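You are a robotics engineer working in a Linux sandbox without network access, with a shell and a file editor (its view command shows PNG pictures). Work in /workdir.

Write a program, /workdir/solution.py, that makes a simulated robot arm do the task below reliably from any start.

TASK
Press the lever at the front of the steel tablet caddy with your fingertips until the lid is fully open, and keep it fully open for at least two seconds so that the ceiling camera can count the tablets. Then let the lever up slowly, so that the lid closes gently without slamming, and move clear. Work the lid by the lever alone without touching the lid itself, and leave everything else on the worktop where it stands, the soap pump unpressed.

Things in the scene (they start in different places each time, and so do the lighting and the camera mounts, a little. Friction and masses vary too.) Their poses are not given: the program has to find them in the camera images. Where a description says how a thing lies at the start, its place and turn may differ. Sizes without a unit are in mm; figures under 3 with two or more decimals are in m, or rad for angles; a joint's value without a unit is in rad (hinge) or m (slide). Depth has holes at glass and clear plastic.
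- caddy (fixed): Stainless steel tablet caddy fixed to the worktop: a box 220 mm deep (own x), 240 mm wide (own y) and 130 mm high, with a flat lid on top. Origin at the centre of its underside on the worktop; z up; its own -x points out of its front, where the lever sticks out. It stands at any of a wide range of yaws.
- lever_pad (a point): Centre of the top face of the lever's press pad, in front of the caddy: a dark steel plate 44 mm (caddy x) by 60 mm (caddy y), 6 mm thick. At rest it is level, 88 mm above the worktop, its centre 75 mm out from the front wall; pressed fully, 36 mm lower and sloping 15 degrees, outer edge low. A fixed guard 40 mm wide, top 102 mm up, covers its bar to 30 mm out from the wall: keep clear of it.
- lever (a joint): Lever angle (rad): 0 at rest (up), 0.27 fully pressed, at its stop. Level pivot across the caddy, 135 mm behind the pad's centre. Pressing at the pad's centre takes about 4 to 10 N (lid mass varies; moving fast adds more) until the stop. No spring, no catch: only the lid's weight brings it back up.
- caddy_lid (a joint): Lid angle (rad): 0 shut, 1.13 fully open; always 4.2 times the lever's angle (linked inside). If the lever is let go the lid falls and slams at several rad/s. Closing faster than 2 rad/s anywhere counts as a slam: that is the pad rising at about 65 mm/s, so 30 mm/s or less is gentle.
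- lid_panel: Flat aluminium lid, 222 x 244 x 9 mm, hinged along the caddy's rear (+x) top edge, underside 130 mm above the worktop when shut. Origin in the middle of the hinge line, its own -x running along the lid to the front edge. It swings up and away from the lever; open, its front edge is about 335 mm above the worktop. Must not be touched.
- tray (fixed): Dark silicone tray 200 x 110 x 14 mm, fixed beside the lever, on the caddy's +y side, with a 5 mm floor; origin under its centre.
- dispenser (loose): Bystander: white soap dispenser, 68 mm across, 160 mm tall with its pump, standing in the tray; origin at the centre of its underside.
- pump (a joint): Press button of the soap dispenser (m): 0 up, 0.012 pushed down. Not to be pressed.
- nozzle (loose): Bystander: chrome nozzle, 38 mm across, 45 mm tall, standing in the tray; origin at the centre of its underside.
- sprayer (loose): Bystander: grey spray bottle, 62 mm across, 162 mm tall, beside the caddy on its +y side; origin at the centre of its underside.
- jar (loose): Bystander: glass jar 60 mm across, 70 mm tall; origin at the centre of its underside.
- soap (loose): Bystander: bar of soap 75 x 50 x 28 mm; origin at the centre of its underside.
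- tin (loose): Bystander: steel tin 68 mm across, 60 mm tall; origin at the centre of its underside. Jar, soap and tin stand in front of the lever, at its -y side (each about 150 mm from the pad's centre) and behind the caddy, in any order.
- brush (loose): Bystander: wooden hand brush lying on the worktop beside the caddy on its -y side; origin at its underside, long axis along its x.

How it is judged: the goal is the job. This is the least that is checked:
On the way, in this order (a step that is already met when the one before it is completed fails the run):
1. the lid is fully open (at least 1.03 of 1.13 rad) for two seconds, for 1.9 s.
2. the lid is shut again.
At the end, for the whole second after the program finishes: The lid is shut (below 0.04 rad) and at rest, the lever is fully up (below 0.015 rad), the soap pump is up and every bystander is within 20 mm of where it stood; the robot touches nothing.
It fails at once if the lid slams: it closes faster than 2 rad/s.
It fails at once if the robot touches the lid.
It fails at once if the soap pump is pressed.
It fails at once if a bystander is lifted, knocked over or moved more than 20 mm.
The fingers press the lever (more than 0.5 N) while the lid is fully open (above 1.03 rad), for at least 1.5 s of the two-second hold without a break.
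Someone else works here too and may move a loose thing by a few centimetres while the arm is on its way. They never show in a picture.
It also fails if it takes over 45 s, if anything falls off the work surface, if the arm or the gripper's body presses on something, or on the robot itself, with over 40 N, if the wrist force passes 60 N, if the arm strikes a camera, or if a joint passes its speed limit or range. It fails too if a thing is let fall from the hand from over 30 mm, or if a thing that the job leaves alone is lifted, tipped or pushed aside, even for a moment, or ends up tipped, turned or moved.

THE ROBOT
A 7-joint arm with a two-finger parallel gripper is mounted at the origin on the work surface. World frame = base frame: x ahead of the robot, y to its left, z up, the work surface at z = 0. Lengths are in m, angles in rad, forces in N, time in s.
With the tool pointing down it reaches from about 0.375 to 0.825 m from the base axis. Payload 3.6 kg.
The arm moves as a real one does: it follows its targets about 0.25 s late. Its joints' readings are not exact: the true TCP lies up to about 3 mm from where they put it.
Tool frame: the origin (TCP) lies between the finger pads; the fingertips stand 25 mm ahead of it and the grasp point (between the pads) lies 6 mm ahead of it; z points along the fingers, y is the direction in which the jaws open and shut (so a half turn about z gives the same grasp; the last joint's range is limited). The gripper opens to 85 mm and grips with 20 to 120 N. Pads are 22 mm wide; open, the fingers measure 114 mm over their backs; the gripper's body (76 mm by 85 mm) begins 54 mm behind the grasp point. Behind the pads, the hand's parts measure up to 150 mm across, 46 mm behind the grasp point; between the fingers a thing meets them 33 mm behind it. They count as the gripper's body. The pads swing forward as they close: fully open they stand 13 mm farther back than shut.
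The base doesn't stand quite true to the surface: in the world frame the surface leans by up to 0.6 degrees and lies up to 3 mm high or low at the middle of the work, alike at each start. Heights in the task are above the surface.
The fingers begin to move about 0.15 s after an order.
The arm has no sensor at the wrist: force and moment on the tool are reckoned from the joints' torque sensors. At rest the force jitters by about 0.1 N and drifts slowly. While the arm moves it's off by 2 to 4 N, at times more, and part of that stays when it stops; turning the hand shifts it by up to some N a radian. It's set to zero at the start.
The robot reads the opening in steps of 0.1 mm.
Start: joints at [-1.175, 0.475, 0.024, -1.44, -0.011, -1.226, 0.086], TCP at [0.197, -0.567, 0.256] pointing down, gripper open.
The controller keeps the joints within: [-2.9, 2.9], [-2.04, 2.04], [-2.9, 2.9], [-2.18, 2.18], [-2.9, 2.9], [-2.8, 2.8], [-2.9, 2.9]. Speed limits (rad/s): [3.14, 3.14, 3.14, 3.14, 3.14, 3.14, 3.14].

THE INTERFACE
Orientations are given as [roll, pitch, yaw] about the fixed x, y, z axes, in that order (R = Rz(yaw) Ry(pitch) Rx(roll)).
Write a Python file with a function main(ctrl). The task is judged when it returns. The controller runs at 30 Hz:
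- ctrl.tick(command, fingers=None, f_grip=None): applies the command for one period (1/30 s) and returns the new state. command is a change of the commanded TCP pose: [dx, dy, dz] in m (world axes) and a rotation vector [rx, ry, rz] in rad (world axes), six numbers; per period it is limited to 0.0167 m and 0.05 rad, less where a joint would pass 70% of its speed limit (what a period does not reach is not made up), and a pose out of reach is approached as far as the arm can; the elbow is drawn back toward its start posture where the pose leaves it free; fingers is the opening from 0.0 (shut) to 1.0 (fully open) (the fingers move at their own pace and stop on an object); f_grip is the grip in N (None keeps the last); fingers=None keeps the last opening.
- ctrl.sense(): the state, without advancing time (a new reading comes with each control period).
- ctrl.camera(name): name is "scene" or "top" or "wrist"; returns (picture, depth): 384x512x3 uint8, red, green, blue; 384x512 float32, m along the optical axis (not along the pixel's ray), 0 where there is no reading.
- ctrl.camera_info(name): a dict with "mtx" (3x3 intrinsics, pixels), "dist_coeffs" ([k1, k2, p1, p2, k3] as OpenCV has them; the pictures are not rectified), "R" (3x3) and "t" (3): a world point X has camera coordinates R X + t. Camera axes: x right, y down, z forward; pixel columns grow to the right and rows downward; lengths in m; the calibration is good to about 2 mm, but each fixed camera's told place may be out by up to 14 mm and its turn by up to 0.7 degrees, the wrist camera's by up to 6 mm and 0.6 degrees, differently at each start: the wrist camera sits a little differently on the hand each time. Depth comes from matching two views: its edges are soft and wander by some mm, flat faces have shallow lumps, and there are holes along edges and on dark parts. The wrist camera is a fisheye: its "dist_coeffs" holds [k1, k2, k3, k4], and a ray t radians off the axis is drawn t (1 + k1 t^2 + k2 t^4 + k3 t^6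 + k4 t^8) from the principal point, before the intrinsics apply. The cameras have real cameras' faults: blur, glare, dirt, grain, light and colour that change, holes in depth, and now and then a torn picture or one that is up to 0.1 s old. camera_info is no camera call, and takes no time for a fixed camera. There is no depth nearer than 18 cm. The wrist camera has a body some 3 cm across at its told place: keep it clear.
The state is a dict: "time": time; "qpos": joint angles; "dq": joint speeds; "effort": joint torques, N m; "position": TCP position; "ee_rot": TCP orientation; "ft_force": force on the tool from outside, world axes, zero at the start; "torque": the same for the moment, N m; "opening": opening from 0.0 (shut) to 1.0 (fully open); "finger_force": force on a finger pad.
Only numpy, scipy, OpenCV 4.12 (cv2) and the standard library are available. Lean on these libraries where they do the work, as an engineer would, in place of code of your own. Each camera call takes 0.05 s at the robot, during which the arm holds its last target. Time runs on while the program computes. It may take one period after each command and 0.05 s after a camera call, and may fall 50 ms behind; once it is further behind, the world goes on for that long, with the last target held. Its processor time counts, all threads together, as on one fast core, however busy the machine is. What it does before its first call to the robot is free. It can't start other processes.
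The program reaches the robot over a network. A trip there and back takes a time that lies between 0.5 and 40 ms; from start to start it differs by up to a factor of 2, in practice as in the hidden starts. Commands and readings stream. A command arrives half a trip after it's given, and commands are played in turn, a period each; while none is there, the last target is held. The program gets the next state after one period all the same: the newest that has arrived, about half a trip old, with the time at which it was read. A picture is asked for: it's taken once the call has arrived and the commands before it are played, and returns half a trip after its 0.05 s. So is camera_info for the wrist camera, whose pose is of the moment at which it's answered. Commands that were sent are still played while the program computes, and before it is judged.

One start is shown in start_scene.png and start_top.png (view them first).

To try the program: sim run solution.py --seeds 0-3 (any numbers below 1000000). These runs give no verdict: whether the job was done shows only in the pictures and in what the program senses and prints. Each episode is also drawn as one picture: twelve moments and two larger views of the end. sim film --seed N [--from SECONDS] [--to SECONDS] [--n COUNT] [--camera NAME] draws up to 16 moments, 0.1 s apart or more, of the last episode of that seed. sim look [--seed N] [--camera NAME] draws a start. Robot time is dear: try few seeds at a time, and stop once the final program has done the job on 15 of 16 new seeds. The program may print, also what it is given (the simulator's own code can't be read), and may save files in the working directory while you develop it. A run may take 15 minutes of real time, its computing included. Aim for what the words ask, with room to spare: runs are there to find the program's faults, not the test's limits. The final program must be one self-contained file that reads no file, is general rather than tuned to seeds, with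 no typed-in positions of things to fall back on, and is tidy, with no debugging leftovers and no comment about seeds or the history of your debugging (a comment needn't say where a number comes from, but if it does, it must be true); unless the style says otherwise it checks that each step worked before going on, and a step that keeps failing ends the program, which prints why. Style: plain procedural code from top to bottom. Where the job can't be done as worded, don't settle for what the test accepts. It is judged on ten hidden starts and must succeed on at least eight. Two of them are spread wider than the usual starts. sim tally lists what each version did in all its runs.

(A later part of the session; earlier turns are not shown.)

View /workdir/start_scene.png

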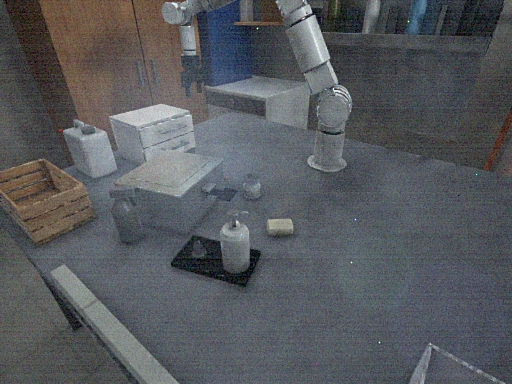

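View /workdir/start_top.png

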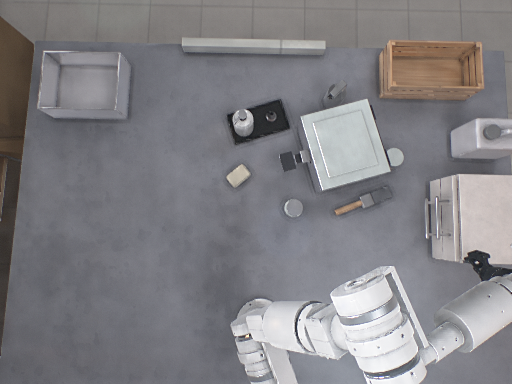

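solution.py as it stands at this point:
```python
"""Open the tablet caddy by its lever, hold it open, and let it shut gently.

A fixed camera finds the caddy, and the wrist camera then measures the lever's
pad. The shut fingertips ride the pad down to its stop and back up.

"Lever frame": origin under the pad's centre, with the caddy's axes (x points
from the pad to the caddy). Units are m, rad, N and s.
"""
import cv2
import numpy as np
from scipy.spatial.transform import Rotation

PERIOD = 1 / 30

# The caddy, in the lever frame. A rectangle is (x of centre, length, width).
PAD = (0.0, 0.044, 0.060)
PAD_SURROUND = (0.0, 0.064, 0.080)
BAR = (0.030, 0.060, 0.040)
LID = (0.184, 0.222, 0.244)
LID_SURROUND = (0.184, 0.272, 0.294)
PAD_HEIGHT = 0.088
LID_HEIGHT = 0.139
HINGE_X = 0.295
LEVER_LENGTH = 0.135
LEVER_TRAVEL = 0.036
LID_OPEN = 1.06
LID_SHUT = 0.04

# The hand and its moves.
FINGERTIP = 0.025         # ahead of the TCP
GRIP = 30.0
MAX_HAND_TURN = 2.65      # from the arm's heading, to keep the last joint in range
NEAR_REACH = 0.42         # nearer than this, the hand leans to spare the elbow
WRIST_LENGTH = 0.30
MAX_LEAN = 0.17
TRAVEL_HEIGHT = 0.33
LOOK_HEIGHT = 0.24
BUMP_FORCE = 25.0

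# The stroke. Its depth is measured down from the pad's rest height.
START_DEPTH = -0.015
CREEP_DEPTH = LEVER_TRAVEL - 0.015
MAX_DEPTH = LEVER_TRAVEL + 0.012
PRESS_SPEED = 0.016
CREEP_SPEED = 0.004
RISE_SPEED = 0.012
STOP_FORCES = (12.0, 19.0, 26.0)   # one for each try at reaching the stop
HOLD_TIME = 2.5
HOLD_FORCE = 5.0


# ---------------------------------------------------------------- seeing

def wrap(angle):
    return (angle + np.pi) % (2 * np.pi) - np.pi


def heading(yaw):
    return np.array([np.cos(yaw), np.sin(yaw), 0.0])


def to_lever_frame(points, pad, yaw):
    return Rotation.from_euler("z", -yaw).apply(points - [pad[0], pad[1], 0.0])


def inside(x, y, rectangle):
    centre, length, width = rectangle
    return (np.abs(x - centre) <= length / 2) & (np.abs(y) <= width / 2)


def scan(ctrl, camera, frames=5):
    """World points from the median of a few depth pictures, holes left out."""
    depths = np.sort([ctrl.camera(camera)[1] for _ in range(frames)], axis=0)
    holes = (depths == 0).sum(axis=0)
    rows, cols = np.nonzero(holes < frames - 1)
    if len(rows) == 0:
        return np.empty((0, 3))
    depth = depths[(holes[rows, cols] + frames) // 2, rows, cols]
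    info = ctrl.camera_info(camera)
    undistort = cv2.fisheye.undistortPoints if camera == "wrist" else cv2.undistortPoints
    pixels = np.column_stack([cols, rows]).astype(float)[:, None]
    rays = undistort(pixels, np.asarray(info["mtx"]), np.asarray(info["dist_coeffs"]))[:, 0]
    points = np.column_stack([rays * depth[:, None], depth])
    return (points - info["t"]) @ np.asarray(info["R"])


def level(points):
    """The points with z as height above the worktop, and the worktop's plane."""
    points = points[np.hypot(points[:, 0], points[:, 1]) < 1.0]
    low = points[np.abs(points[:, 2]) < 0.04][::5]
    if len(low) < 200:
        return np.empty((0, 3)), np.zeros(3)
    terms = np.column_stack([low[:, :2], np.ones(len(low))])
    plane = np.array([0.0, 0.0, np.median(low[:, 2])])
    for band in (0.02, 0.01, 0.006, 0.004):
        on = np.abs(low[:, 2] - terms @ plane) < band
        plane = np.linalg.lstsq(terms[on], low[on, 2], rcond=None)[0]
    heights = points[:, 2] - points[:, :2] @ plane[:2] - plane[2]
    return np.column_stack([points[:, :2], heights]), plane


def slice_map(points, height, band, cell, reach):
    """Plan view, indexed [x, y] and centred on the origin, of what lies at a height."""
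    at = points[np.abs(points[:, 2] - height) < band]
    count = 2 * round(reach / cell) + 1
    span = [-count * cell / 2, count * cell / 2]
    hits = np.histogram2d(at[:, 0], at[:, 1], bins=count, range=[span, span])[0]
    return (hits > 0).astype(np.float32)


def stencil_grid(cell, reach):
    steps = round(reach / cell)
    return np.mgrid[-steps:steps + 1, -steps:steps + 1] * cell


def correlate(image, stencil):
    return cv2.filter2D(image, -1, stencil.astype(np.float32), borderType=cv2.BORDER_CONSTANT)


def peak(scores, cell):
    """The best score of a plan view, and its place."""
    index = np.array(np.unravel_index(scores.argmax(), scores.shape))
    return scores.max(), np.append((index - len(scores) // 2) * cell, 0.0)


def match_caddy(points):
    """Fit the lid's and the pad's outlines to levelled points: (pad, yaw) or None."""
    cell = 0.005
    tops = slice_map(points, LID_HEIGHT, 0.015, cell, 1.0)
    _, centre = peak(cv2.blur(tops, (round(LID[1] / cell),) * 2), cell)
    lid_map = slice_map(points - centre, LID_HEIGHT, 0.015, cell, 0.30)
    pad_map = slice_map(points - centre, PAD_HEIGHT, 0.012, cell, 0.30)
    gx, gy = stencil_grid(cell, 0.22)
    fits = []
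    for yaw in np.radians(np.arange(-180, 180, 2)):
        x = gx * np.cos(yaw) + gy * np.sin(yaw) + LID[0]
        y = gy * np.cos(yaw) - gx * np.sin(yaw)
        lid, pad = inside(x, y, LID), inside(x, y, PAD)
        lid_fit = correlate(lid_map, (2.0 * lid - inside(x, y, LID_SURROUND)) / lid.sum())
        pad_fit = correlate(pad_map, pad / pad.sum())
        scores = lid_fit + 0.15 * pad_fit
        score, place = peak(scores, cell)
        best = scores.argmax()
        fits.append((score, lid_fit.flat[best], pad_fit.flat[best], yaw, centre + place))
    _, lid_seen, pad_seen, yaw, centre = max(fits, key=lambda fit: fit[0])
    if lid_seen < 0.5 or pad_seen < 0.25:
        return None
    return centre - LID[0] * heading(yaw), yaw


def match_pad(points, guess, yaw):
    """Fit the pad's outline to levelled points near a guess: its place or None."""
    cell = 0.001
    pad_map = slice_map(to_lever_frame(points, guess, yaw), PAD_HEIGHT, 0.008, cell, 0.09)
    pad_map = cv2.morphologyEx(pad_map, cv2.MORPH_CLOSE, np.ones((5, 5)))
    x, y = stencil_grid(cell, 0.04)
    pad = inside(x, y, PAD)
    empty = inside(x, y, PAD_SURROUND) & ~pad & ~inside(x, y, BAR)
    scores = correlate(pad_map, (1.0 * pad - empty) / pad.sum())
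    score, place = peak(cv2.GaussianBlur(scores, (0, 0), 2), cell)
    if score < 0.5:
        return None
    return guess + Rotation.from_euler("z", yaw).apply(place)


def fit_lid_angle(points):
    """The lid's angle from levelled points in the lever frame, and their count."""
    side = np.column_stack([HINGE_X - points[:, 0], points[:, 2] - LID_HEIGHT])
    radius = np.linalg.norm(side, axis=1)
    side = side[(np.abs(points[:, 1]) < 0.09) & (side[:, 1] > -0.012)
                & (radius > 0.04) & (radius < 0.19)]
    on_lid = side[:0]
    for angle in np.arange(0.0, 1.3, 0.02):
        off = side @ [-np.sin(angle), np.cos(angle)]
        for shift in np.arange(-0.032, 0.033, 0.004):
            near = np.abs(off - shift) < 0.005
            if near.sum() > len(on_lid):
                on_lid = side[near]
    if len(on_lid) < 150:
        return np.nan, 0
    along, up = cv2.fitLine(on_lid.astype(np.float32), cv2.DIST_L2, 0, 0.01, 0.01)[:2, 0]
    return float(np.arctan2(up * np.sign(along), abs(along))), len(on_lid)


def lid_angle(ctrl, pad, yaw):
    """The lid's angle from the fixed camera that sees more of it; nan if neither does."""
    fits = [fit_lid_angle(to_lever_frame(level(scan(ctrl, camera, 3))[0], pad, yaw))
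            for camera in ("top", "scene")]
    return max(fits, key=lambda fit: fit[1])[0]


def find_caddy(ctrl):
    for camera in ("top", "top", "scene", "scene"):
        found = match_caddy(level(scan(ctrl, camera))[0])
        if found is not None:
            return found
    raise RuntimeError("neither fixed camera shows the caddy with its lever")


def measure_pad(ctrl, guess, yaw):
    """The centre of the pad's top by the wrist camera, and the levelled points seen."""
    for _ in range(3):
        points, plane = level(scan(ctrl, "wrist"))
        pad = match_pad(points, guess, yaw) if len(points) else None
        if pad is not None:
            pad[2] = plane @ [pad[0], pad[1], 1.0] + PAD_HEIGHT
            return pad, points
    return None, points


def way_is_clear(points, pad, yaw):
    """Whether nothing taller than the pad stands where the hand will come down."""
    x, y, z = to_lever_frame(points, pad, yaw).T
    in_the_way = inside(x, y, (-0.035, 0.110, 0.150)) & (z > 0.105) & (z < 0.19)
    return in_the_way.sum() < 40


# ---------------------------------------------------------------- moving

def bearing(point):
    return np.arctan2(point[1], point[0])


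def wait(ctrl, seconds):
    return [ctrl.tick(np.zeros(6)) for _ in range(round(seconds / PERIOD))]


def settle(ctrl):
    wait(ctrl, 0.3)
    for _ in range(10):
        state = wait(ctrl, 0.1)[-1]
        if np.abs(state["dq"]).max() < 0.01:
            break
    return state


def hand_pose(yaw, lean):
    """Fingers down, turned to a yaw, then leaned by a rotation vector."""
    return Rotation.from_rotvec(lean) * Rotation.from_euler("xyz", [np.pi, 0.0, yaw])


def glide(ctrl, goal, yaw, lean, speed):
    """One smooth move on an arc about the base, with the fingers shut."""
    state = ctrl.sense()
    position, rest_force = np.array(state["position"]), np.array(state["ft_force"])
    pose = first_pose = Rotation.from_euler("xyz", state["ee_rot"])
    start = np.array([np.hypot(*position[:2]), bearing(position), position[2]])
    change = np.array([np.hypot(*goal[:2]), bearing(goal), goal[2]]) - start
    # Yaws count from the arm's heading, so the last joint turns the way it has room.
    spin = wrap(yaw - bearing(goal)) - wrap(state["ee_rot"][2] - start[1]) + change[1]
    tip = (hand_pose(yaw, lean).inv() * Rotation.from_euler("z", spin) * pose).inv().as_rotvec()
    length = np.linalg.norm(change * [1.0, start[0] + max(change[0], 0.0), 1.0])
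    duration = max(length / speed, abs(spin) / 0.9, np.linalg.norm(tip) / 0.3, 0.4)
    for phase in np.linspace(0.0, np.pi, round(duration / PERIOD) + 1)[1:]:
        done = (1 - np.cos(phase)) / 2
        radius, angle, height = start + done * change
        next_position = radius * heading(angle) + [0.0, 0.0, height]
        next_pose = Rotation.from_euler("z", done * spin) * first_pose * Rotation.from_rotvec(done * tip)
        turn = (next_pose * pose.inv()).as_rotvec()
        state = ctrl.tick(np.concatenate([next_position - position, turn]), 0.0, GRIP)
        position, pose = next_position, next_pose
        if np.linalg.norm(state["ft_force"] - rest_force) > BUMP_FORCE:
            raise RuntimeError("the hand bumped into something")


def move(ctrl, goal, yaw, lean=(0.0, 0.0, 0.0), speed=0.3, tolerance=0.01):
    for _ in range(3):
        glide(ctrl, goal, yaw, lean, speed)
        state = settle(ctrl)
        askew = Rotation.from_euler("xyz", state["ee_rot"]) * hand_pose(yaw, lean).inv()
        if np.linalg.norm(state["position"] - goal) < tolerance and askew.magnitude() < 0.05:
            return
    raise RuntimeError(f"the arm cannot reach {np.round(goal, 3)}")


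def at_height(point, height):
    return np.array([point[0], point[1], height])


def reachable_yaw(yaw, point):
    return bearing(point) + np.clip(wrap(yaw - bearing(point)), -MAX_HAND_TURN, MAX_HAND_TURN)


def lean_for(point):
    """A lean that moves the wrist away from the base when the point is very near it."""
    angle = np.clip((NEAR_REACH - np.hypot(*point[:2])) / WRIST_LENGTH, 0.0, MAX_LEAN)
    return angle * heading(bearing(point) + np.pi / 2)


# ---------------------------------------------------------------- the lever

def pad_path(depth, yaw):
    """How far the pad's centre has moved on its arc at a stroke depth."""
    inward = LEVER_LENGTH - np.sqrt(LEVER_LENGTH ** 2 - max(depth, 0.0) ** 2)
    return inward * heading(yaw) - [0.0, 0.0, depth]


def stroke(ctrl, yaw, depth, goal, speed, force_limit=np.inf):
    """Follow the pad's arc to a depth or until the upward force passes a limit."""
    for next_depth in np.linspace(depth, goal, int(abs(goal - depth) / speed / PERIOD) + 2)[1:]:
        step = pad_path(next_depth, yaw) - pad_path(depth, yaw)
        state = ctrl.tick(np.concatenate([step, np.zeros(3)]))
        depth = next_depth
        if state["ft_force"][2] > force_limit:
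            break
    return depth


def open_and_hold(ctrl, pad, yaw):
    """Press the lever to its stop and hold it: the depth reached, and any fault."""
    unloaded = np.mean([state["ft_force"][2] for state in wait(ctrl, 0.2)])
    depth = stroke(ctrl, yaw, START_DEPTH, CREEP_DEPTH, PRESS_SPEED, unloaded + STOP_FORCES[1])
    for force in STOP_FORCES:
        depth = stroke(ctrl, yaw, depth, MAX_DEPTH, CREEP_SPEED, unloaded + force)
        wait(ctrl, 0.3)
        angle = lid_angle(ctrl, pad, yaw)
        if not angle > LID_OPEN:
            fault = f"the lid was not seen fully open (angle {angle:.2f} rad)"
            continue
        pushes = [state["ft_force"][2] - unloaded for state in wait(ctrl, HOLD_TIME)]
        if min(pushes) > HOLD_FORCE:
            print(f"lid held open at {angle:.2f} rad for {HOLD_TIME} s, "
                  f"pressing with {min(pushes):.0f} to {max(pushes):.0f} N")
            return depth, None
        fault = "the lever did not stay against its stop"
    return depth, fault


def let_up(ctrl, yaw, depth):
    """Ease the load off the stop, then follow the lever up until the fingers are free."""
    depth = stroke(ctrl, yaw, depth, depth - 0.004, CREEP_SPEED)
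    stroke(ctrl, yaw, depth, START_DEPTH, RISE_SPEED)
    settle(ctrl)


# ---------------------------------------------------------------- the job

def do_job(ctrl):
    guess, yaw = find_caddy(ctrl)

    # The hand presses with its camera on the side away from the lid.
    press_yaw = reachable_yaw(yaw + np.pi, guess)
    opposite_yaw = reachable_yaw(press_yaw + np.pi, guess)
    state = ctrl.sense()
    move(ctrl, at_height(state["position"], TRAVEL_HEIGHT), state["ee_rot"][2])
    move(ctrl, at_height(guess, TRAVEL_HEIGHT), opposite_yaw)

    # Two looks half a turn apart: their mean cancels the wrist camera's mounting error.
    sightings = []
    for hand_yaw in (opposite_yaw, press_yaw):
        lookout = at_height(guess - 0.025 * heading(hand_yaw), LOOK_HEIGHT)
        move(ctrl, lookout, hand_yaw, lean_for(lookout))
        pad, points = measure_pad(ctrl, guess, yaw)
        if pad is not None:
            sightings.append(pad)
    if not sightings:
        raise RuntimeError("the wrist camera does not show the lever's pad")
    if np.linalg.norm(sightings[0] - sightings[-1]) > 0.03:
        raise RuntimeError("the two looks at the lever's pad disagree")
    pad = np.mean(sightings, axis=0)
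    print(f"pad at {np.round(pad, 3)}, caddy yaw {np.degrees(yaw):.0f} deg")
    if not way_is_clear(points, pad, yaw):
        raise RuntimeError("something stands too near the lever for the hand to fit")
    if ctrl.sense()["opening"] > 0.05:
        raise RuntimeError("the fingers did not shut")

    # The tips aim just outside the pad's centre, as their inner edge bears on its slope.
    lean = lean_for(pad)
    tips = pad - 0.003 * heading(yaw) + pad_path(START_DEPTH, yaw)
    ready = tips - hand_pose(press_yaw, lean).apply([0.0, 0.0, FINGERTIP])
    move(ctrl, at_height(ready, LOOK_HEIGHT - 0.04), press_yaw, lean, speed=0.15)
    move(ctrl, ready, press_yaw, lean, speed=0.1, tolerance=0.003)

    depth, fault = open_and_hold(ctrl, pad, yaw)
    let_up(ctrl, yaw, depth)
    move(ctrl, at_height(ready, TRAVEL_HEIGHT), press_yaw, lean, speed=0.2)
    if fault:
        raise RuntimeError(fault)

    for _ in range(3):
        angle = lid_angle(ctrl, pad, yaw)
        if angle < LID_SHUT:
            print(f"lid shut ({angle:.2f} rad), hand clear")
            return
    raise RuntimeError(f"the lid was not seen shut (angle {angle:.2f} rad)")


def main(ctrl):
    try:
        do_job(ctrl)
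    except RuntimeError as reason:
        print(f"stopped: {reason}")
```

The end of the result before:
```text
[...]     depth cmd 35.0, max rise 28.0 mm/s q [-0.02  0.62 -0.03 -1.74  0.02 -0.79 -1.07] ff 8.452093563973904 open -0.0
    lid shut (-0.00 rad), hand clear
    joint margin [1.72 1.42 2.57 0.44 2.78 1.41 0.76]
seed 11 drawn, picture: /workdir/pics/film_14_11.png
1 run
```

```bash
cd /workdir; python3 - <<'E'
s=open('solution.py').read()
a=s.index("def stroke("); b=s.index("def open_and_hold")
s=s[:a]+'''def stroke(ctrl, yaw, depth, goal, speed, force_limit=np.inf):
    """Follow the pad's arc to a goal depth, or until the upward force passes a limit.

    Returns the depth reached and the states read on the way.
    """
    states = []
    for next_depth in np.linspace(depth, goal, int(abs(goal - depth) / speed / PERIOD) + 2)[1:]:
        step = pad_path(next_depth, yaw) - pad_path(depth, yaw)
        states.append(ctrl.tick(np.concatenate([step, np.zeros(3)])))
        depth = next_depth
        if states[-1]["ft_force"][2] > force_limit:
            break
    return depth, states


'''+s[b:]
s=s.replace("    depth = stroke(ctrl, yaw, START_DEPTH,","    depth, _ = stroke(ctrl, yaw, START_DEPTH,").replace("        depth = stroke(ctrl, yaw, depth, MAX","        depth, _ = stroke(ctrl, yaw, depth, MAX")
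s=s.replace('''    depth = stroke(ctrl, yaw, depth, depth - 0.004, CREEP_SPEED)
    stroke(ctrl, yaw, depth, START_DEPTH, RISE_SPEED)
    settle(ctrl)
''','''    depth, easing = stroke(ctrl, yaw, depth, depth - EASE_OFF, CREEP_SPEED)
    _, rising = stroke(ctrl, yaw, depth, START_DEPTH, RISE_SPEED)
    settle(ctrl)
    times, heights = np.transpose([(s["time"], s["position"][2]) for s in (easing + rising)[::3]])
    fastest = np.max(np.diff(heights) / np.maximum(np.diff(times), PERIOD))
    print(f"lever let up at {1000 * fastest:.0f} mm/s at most")
''')
s=s.replace("RISE_SPEED = 0.012\n","RISE_SPEED = 0.012\nEASE_OFF = 0.008                   # risen slowly while the arm unloads from the stop\n")
open('solution.py','w').write(s)
E
sim run solution.py --seeds 100-107
```

```text
seed 100: ran (37.26 s, 0.58 s of it while the program computed)
  peaks (forces smoothed over 0.04 s; joint_speed as a share of its limit): {'wrist_N': 19.2, 'joint_speed': 0.44}
  printed:
    pad at [0.553 0.181 0.092], caddy yaw -92 deg
    lid held open at 1.13 rad for 2.5 s, pressing with 16 to 18 N
    lever let up at 23 mm/s at most
    lid shut (0.01 rad), hand clear
seed 101: ran (36.28 s, 0.52 s of it while the program computed)
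  peaks (forces smoothed over 0.04 s; joint_speed as a share of its limit): {'wrist_N': 24.92, 'joint_speed': 0.45}
  printed:
    pad at [ 0.433 -0.077  0.089], caddy yaw -64 deg
    lid held open at 1.16 rad for 2.5 s, pressing with 22 to 24 N
    lever let up at 13 mm/s at most
    lid shut (0.01 rad), hand clear
seed 102: ran (34.55 s, 0.59 s of it while the program computed)
  peaks (forces smoothed over 0.04 s; joint_speed as a share of its limit): {'wrist_N': 20.8, 'joint_speed': 0.45}
  printed:
    pad at [0.483 0.008 0.084], caddy yaw -92 deg
    lid held open at 1.14 rad for 2.5 s, pressing with 19 to 21 N
    lever let up at 14 mm/s at most
    lid shut (-0.01 rad), hand clear
seed 103: ran (35.95 s, 0.53 s of it while the program computed)
  peaks (forces smoothed over 0.04 s; joint_speed as a share of its limit): {'wrist_N': 23.48, 'joint_speed': 0.45}
  printed:
    pad at [ 0.456 -0.128  0.089], caddy yaw -80 deg
    lid held open at 1.13 rad for 2.5 s, pressing with 20 to 22 N
    lever let up at 13 mm/s at most
    lid shut (0.00 rad), hand clear
seed 104: ran (36.43 s, 0.62 s of it while the program computed)
  peaks (forces smoothed over 0.04 s; joint_speed as a share of its limit): {'wrist_N': 20.06, 'joint_speed': 0.44}
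  printed:
    pad at [0.522 0.043 0.09 ], caddy yaw -100 deg
    lid held open at 1.14 rad for 2.5 s, pressing with 19 to 20 N
    lever let up at 15 mm/s at most
    lid shut (0.01 rad), hand clear
seed 105: ran (36.68 s, 0.61 s of it while the program computed)
  peaks (forces smoothed over 0.04 s; joint_speed as a share of its limit): {'wrist_N': 20.94, 'joint_speed': 0.44}
  printed:
    pad at [0.547 0.091 0.09 ], caddy yaw -74 deg
    lid held open at 1.13 rad for 2.5 s, pressing with 17 to 19 N
    lever let up at 15 mm/s at most
    lid shut (-0.01 rad), hand clear
seed 106: ran (37.09 s, 0.59 s of it while the program computed)
  peaks (forces smoothed over 0.04 s; joint_speed as a share of its limit): {'wrist_N': 22.75, 'joint_speed': 0.44}
  printed:
    pad at [ 0.485 -0.082  0.093], caddy yaw -64 deg
    lid held open at 1.15 rad for 2.5 s, pressing with 20 to 22 N
    lever let up at 12 mm/s at most
    lid shut (0.01 rad), hand clear
seed 107: ran (36.09 s, 0.64 s of it while the program computed)
  peaks (forces smoothed over 0.04 s; joint_speed as a share of its limit): {'wrist_N': 21.89, 'joint_speed': 0.46}
  printed:
    pad at [0.418 0.059 0.086], caddy yaw -66 deg
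    lid held open at 1.14 rad for 2.5 s, pressing with 19 to 21 N
    lever let up at 14 mm/s at most
    lid shut (0.00 rad), hand clear
seed 100 drawn, picture: /workdir/pics/film_22_100.png
seed 101 drawn, picture: /workdir/pics/film_22_101.png
seed 102 drawn, picture: /workdir/pics/film_22_102.png
seed 103 drawn, picture: /workdir/pics/film_22_103.png
seed 104 drawn, picture: /workdir/pics/film_22_104.png
seed 105 drawn, picture: /workdir/pics/film_22_105.png
seed 106 drawn, picture: /workdir/pics/film_22_106.png
seed 107 drawn, picture: /workdir/pics/film_22_107.png
8 run
```

```bash
cd /workdir; sim run solution.py --seeds 108-115
```

View /workdir/pics/film_22_107.png

```text
seed 108: ran (35.43 s, 0.63 s of it while the program computed)
  peaks (forces smoothed over 0.04 s; joint_speed as a share of its limit): {'wrist_N': 22.6, 'joint_speed': 0.45}
  printed:
    pad at [0.477 0.022 0.086], caddy yaw -80 deg
    lid held open at 1.14 rad for 2.5 s, pressing with 17 to 20 N
    lever let up at 13 mm/s at most
    lid shut (-0.00 rad), hand clear
seed 109: ran (36.76 s, 0.64 s of it while the program computed)
  peaks (forces smoothed over 0.04 s; joint_speed as a share of its limit): {'wrist_N': 22.14, 'joint_speed': 0.45}
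  printed:
    pad at [0.445 0.212 0.089], caddy yaw -82 deg
    lid held open at 1.13 rad for 2.5 s, pressing with 20 to 22 N
    lever let up at 13 mm/s at most
    lid shut (-0.01 rad), hand clear
seed 110: ran (37.43 s, 0.53 s of it while the program computed)
  peaks (forces smoothed over 0.04 s; joint_speed as a share of its limit): {'wrist_N': 24.53, 'joint_speed': 0.45}
  printed:
    pad at [0.46  0.06  0.092], caddy yaw -42 deg
    lid held open at 1.14 rad for 2.5 s, pressing with 23 to 25 N
    lever let up at 13 mm/s at most
    lid shut (-0.01 rad), hand clear
seed 111: ran (36.67 s, 0.57 s of it while the program computed)
  peaks (forces smoothed over 0.04 s; joint_speed as a share of its limit): {'wrist_N': 21.51, 'joint_speed': 0.45}
  printed:
    pad at [0.456 0.026 0.09 ], caddy yaw -72 deg
    lid held open at 1.15 rad for 2.5 s, pressing with 22 to 23 N
    lever let up at 13 mm/s at most
    lid shut (-0.01 rad), hand clear
seed 112: ran (36.8 s, 0.63 s of it while the program computed)
  peaks (forces smoothed over 0.04 s; joint_speed as a share of its limit): {'wrist_N': 20.8, 'joint_speed': 0.44}
  printed:
    pad at [0.516 0.189 0.09 ], caddy yaw -88 deg
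    lid held open at 1.13 rad for 2.5 s, pressing with 18 to 19 N
    lever let up at 16 mm/s at most
    lid shut (-0.00 rad), hand clear
seed 113: ran (35.68 s, 0.57 s of it while the program computed)
  peaks (forces smoothed over 0.04 s; joint_speed as a share of its limit): {'wrist_N': 19.52, 'joint_speed': 0.44}
  printed:
    pad at [ 0.505 -0.035  0.087], caddy yaw -74 deg
    lid held open at 1.14 rad for 2.5 s, pressing with 18 to 21 N
    lever let up at 12 mm/s at most
    lid shut (-0.00 rad), hand clear
seed 114: ran (35.61 s, 0.53 s of it while the program computed)
  peaks (forces smoothed over 0.04 s; joint_speed as a share of its limit): {'wrist_N': 23.71, 'joint_speed': 0.46}
  printed:
    pad at [ 0.413 -0.069  0.086], caddy yaw -64 deg
    lid held open at 1.16 rad for 2.5 s, pressing with 23 to 25 N
    lever let up at 13 mm/s at most
    lid shut (0.01 rad), hand clear
seed 115: ran (34.41 s, 0.57 s of it while the program computed)
  peaks (forces smoothed over 0.04 s; joint_speed as a share of its limit): {'wrist_N': 20.97, 'joint_speed': 0.45}
  printed:
    pad at [ 0.458 -0.022  0.083], caddy yaw -50 deg
    lid held open at 1.14 rad for 2.5 s, pressing with 19 to 22 N
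    lever let up at 13 mm/s at most
    lid shut (0.00 rad), hand clear
seed 108 drawn, picture: /workdir/pics/film_30_108.png
seed 109 drawn, picture: /workdir/pics/film_30_109.png
seed 110 drawn, picture: /workdir/pics/film_30_110.png
seed 111 drawn, picture: /workdir/pics/film_30_111.png
seed 112 drawn, picture: /workdir/pics/film_30_112.png
seed 113 drawn, picture: /workdir/pics/film_30_113.png
seed 114 drawn, picture: /workdir/pics/film_30_114.png
seed 115 drawn, picture: /workdir/pics/film_30_115.png
8 run
```

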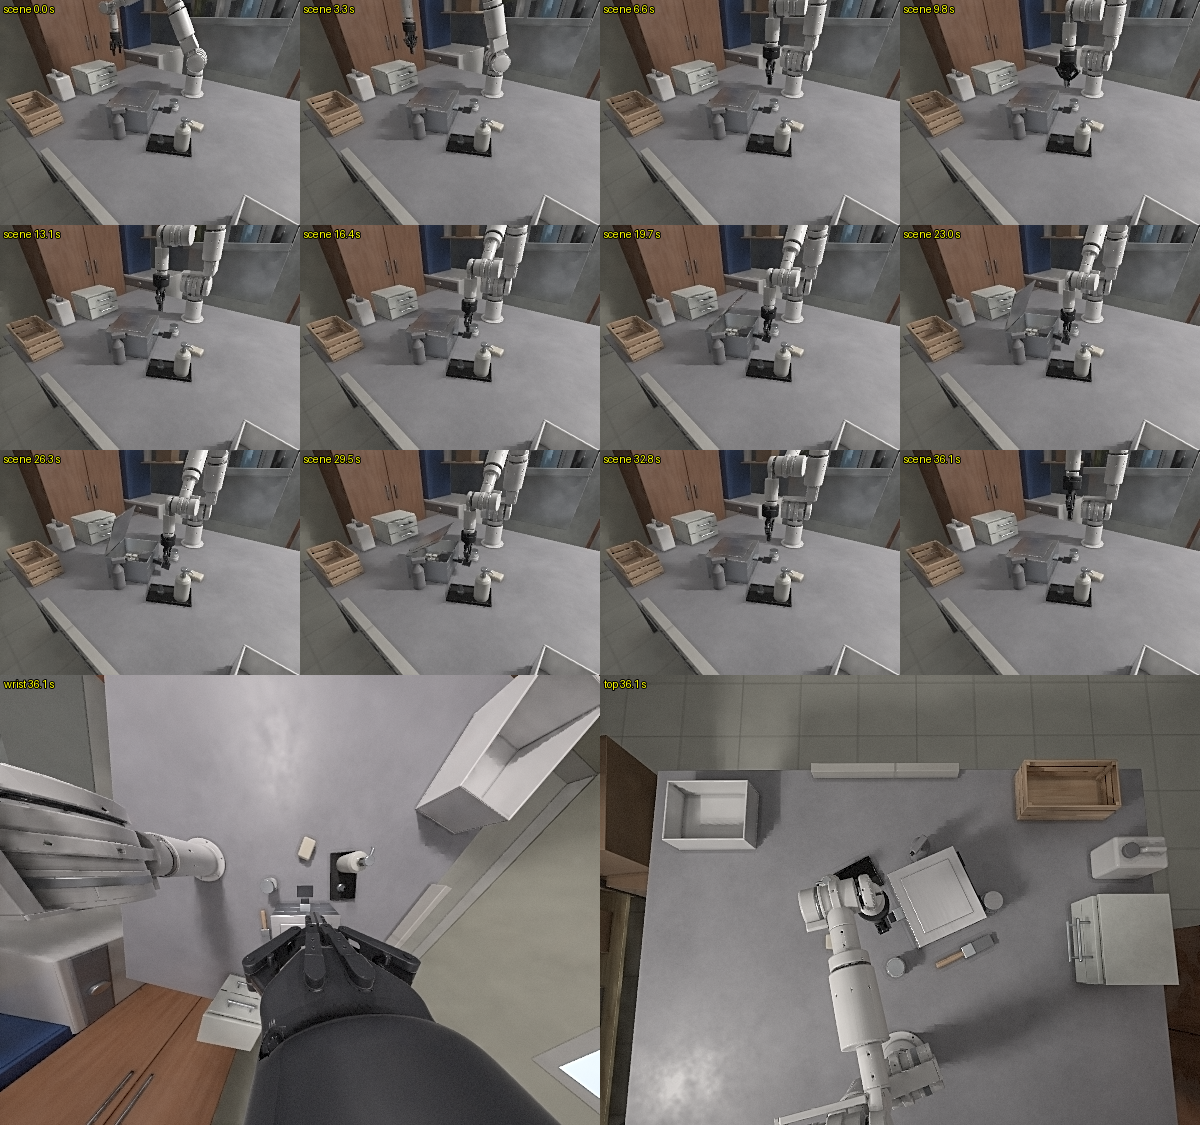

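```bash
cd /workdir; python3 -c "
import cv2,glob,numpy as np
R=[]
for s in range(100,116):
    im=cv2.imread(glob.glob(f'pics/film_*_{s}.png')[0])
    t=lambda r,c: cv2.resize(im[r*225+50:r*225+200,c*300+50:c*300+250],None,fx=1.6,fy=1.6,interpolation=cv2.INTER_CUBIC)
    R.append(np.hstack([t(0,0),t(2,0),t(2,3)]))
cv2.imwrite('m.png',np.vstack([np.hstack(R[i:i+2]) for i in range(0,16,2)]))"; sim film --seed 114 --from 15.5 --to 21 --n 6 --camera scene; sim tally
```

View /workdir/m.png

```text
picture: /workdir/pics/part_0_114.png
version 1, grab.py: 3 runs, on seeds 1-3; peak wrist force 0 N, highest fall 0 mm, largest shift of a thing to be left alone 0 mm
version 2, p1.py: 3 runs, on seeds 1-3; peak wrist force 2 N, highest fall 0 mm, largest shift of a thing to be left alone 0 mm
version 3, p2.py: 2 runs, on seeds 1-2; peak wrist force 28 N, highest fall 0 mm, largest shift of a thing to be left alone 0 mm
version 4, dev.py: 4 runs, on seeds 11,25,31,37; peak wrist force 21 N, highest fall 0 mm, largest shift of a thing to be left alone 0 mm
version 5, dev_lean.py: 1 runs, on seeds 1; peak wrist force 19 N, highest fall 0 mm, largest shift of a thing to be left alone 0 mm
version 6, dev.py: 1 runs, on seeds 11; peak wrist force 18 N, highest fall 0 mm, largest shift of a thing to be left alone 0 mm
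version 7, solution.py as it stands: 16 runs, on seeds 100-115; peak wrist force 25 N, highest fall 0 mm, largest shift of a thing to be left alone 0 mm
```

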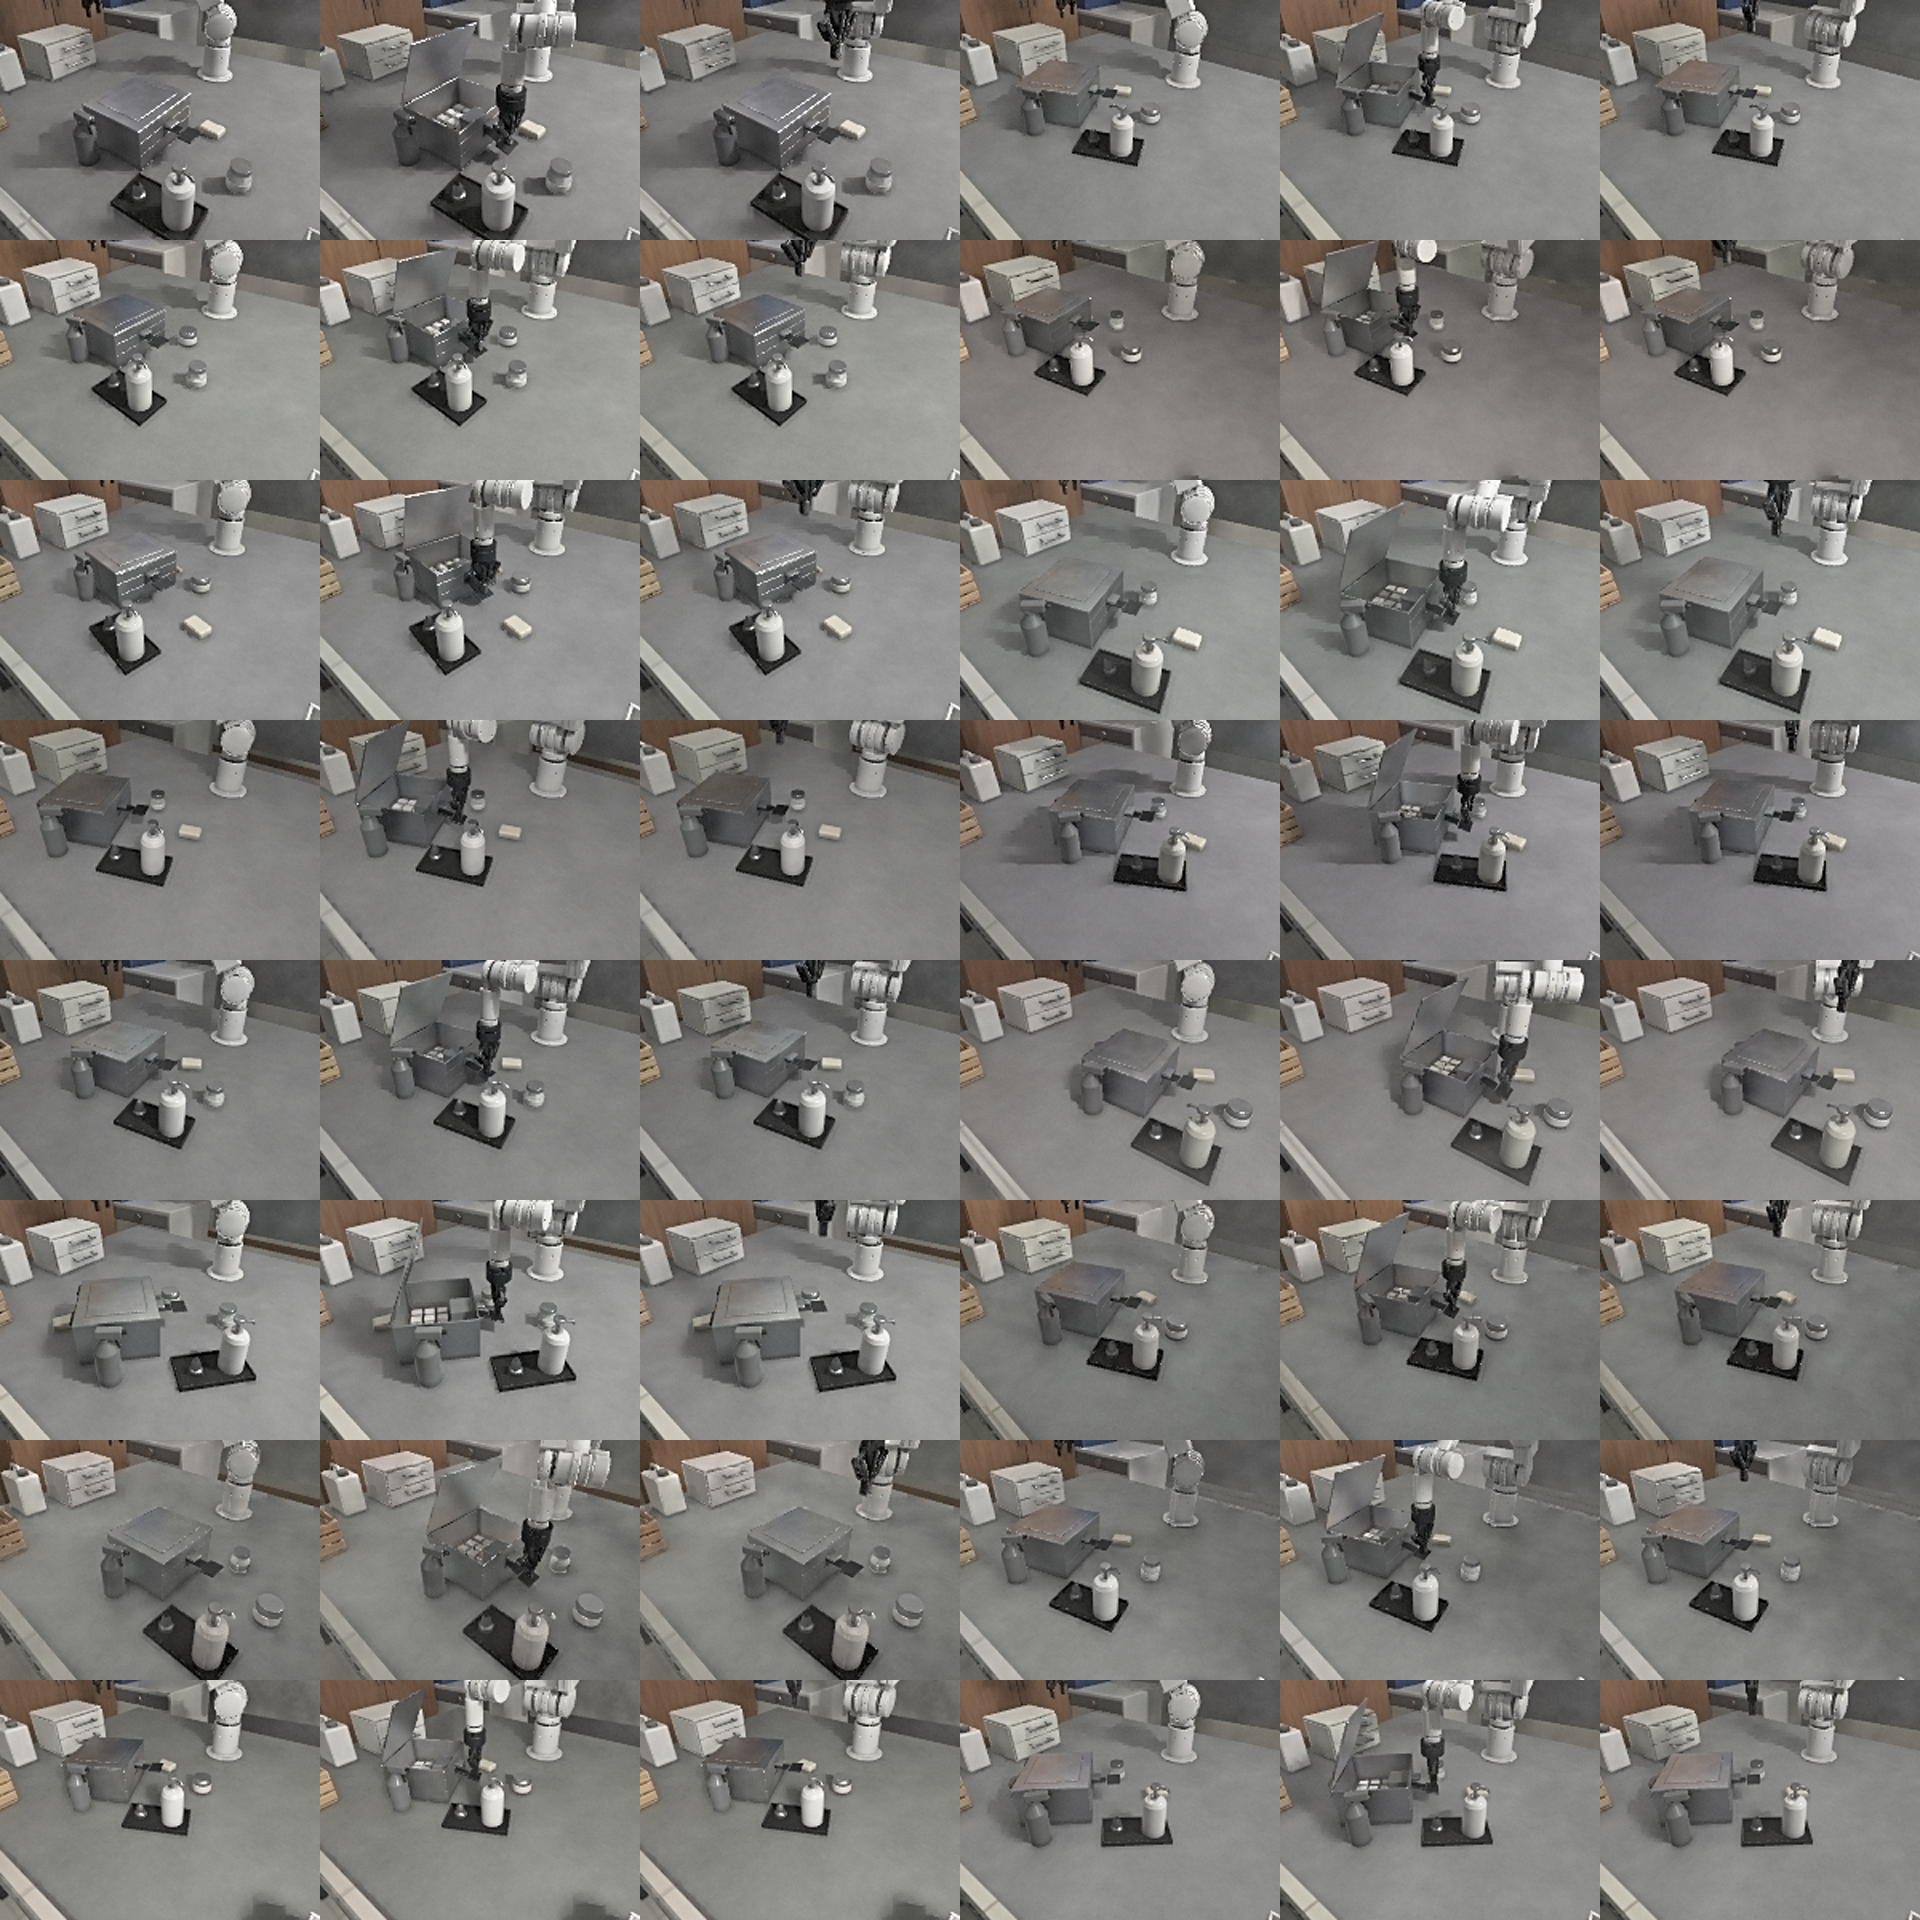

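View /workdir/pics/part_0_114.png

```bash
cd /workdir; rm -rf base.py p1.py p2.py t.py v.py v2.py tail.py dev.py dev_lean.py grab.py L.txt m.png d __pycache__; sed -n 1,55p solution.py; ls
```

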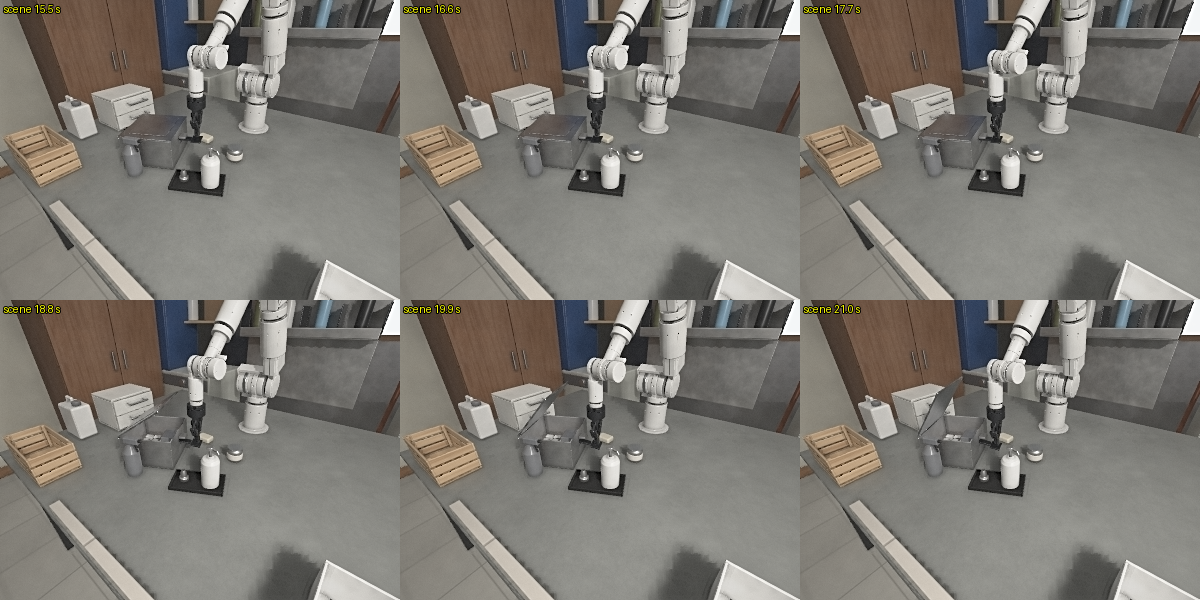

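```text
"""Open the tablet caddy by its lever, hold it open, and let it shut gently.

A fixed camera finds the caddy, and the wrist camera then measures the lever's
pad. The shut fingertips ride the pad down to its stop and back up.

"Lever frame": origin under the pad's centre, with the caddy's axes (x points
from the pad to the caddy). Units are m, rad, N and s.
"""
import cv2
import numpy as np
from scipy.spatial.transform import Rotation

PERIOD = 1 / 30

# The caddy, in the lever frame. A rectangle is (x of centre, length, width).
PAD = (0.0, 0.044, 0.060)
PAD_SURROUND = (0.0, 0.064, 0.080)
BAR = (0.030, 0.060, 0.040)
LID = (0.184, 0.222, 0.244)
LID_SURROUND = (0.184, 0.272, 0.294)
PAD_HEIGHT = 0.088
LID_HEIGHT = 0.139
HINGE_X = 0.295
LEVER_LENGTH = 0.135
LEVER_TRAVEL = 0.036
LID_OPEN = 1.06
LID_SHUT = 0.04

# The hand and its moves.
FINGERTIP = 0.025         # ahead of the TCP
GRIP = 30.0
MAX_HAND_TURN = 2.65      # from the arm's heading, to keep the last joint in range
NEAR_REACH = 0.42         # nearer than this, the hand leans to spare the elbow
WRIST_LENGTH = 0.30
MAX_LEAN = 0.17
TRAVEL_HEIGHT = 0.33
LOOK_HEIGHT = 0.24
BUMP_FORCE = 25.0

# The stroke. Its depth is measured down from the pad's rest height.
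START_DEPTH = -0.015
CREEP_DEPTH = LEVER_TRAVEL - 0.015
MAX_DEPTH = LEVER_TRAVEL + 0.012
PRESS_SPEED = 0.016
CREEP_SPEED = 0.004
RISE_SPEED = 0.012
EASE_OFF = 0.008                   # risen slowly while the arm unloads from the stop
STOP_FORCES = (12.0, 19.0, 26.0)   # one for each try at reaching the stop
HOLD_TIME = 2.5
HOLD_FORCE = 5.0


# ---------------------------------------------------------------- seeing

def wrap(angle):
pics
solution.py
start_scene.png
start_top.png
```

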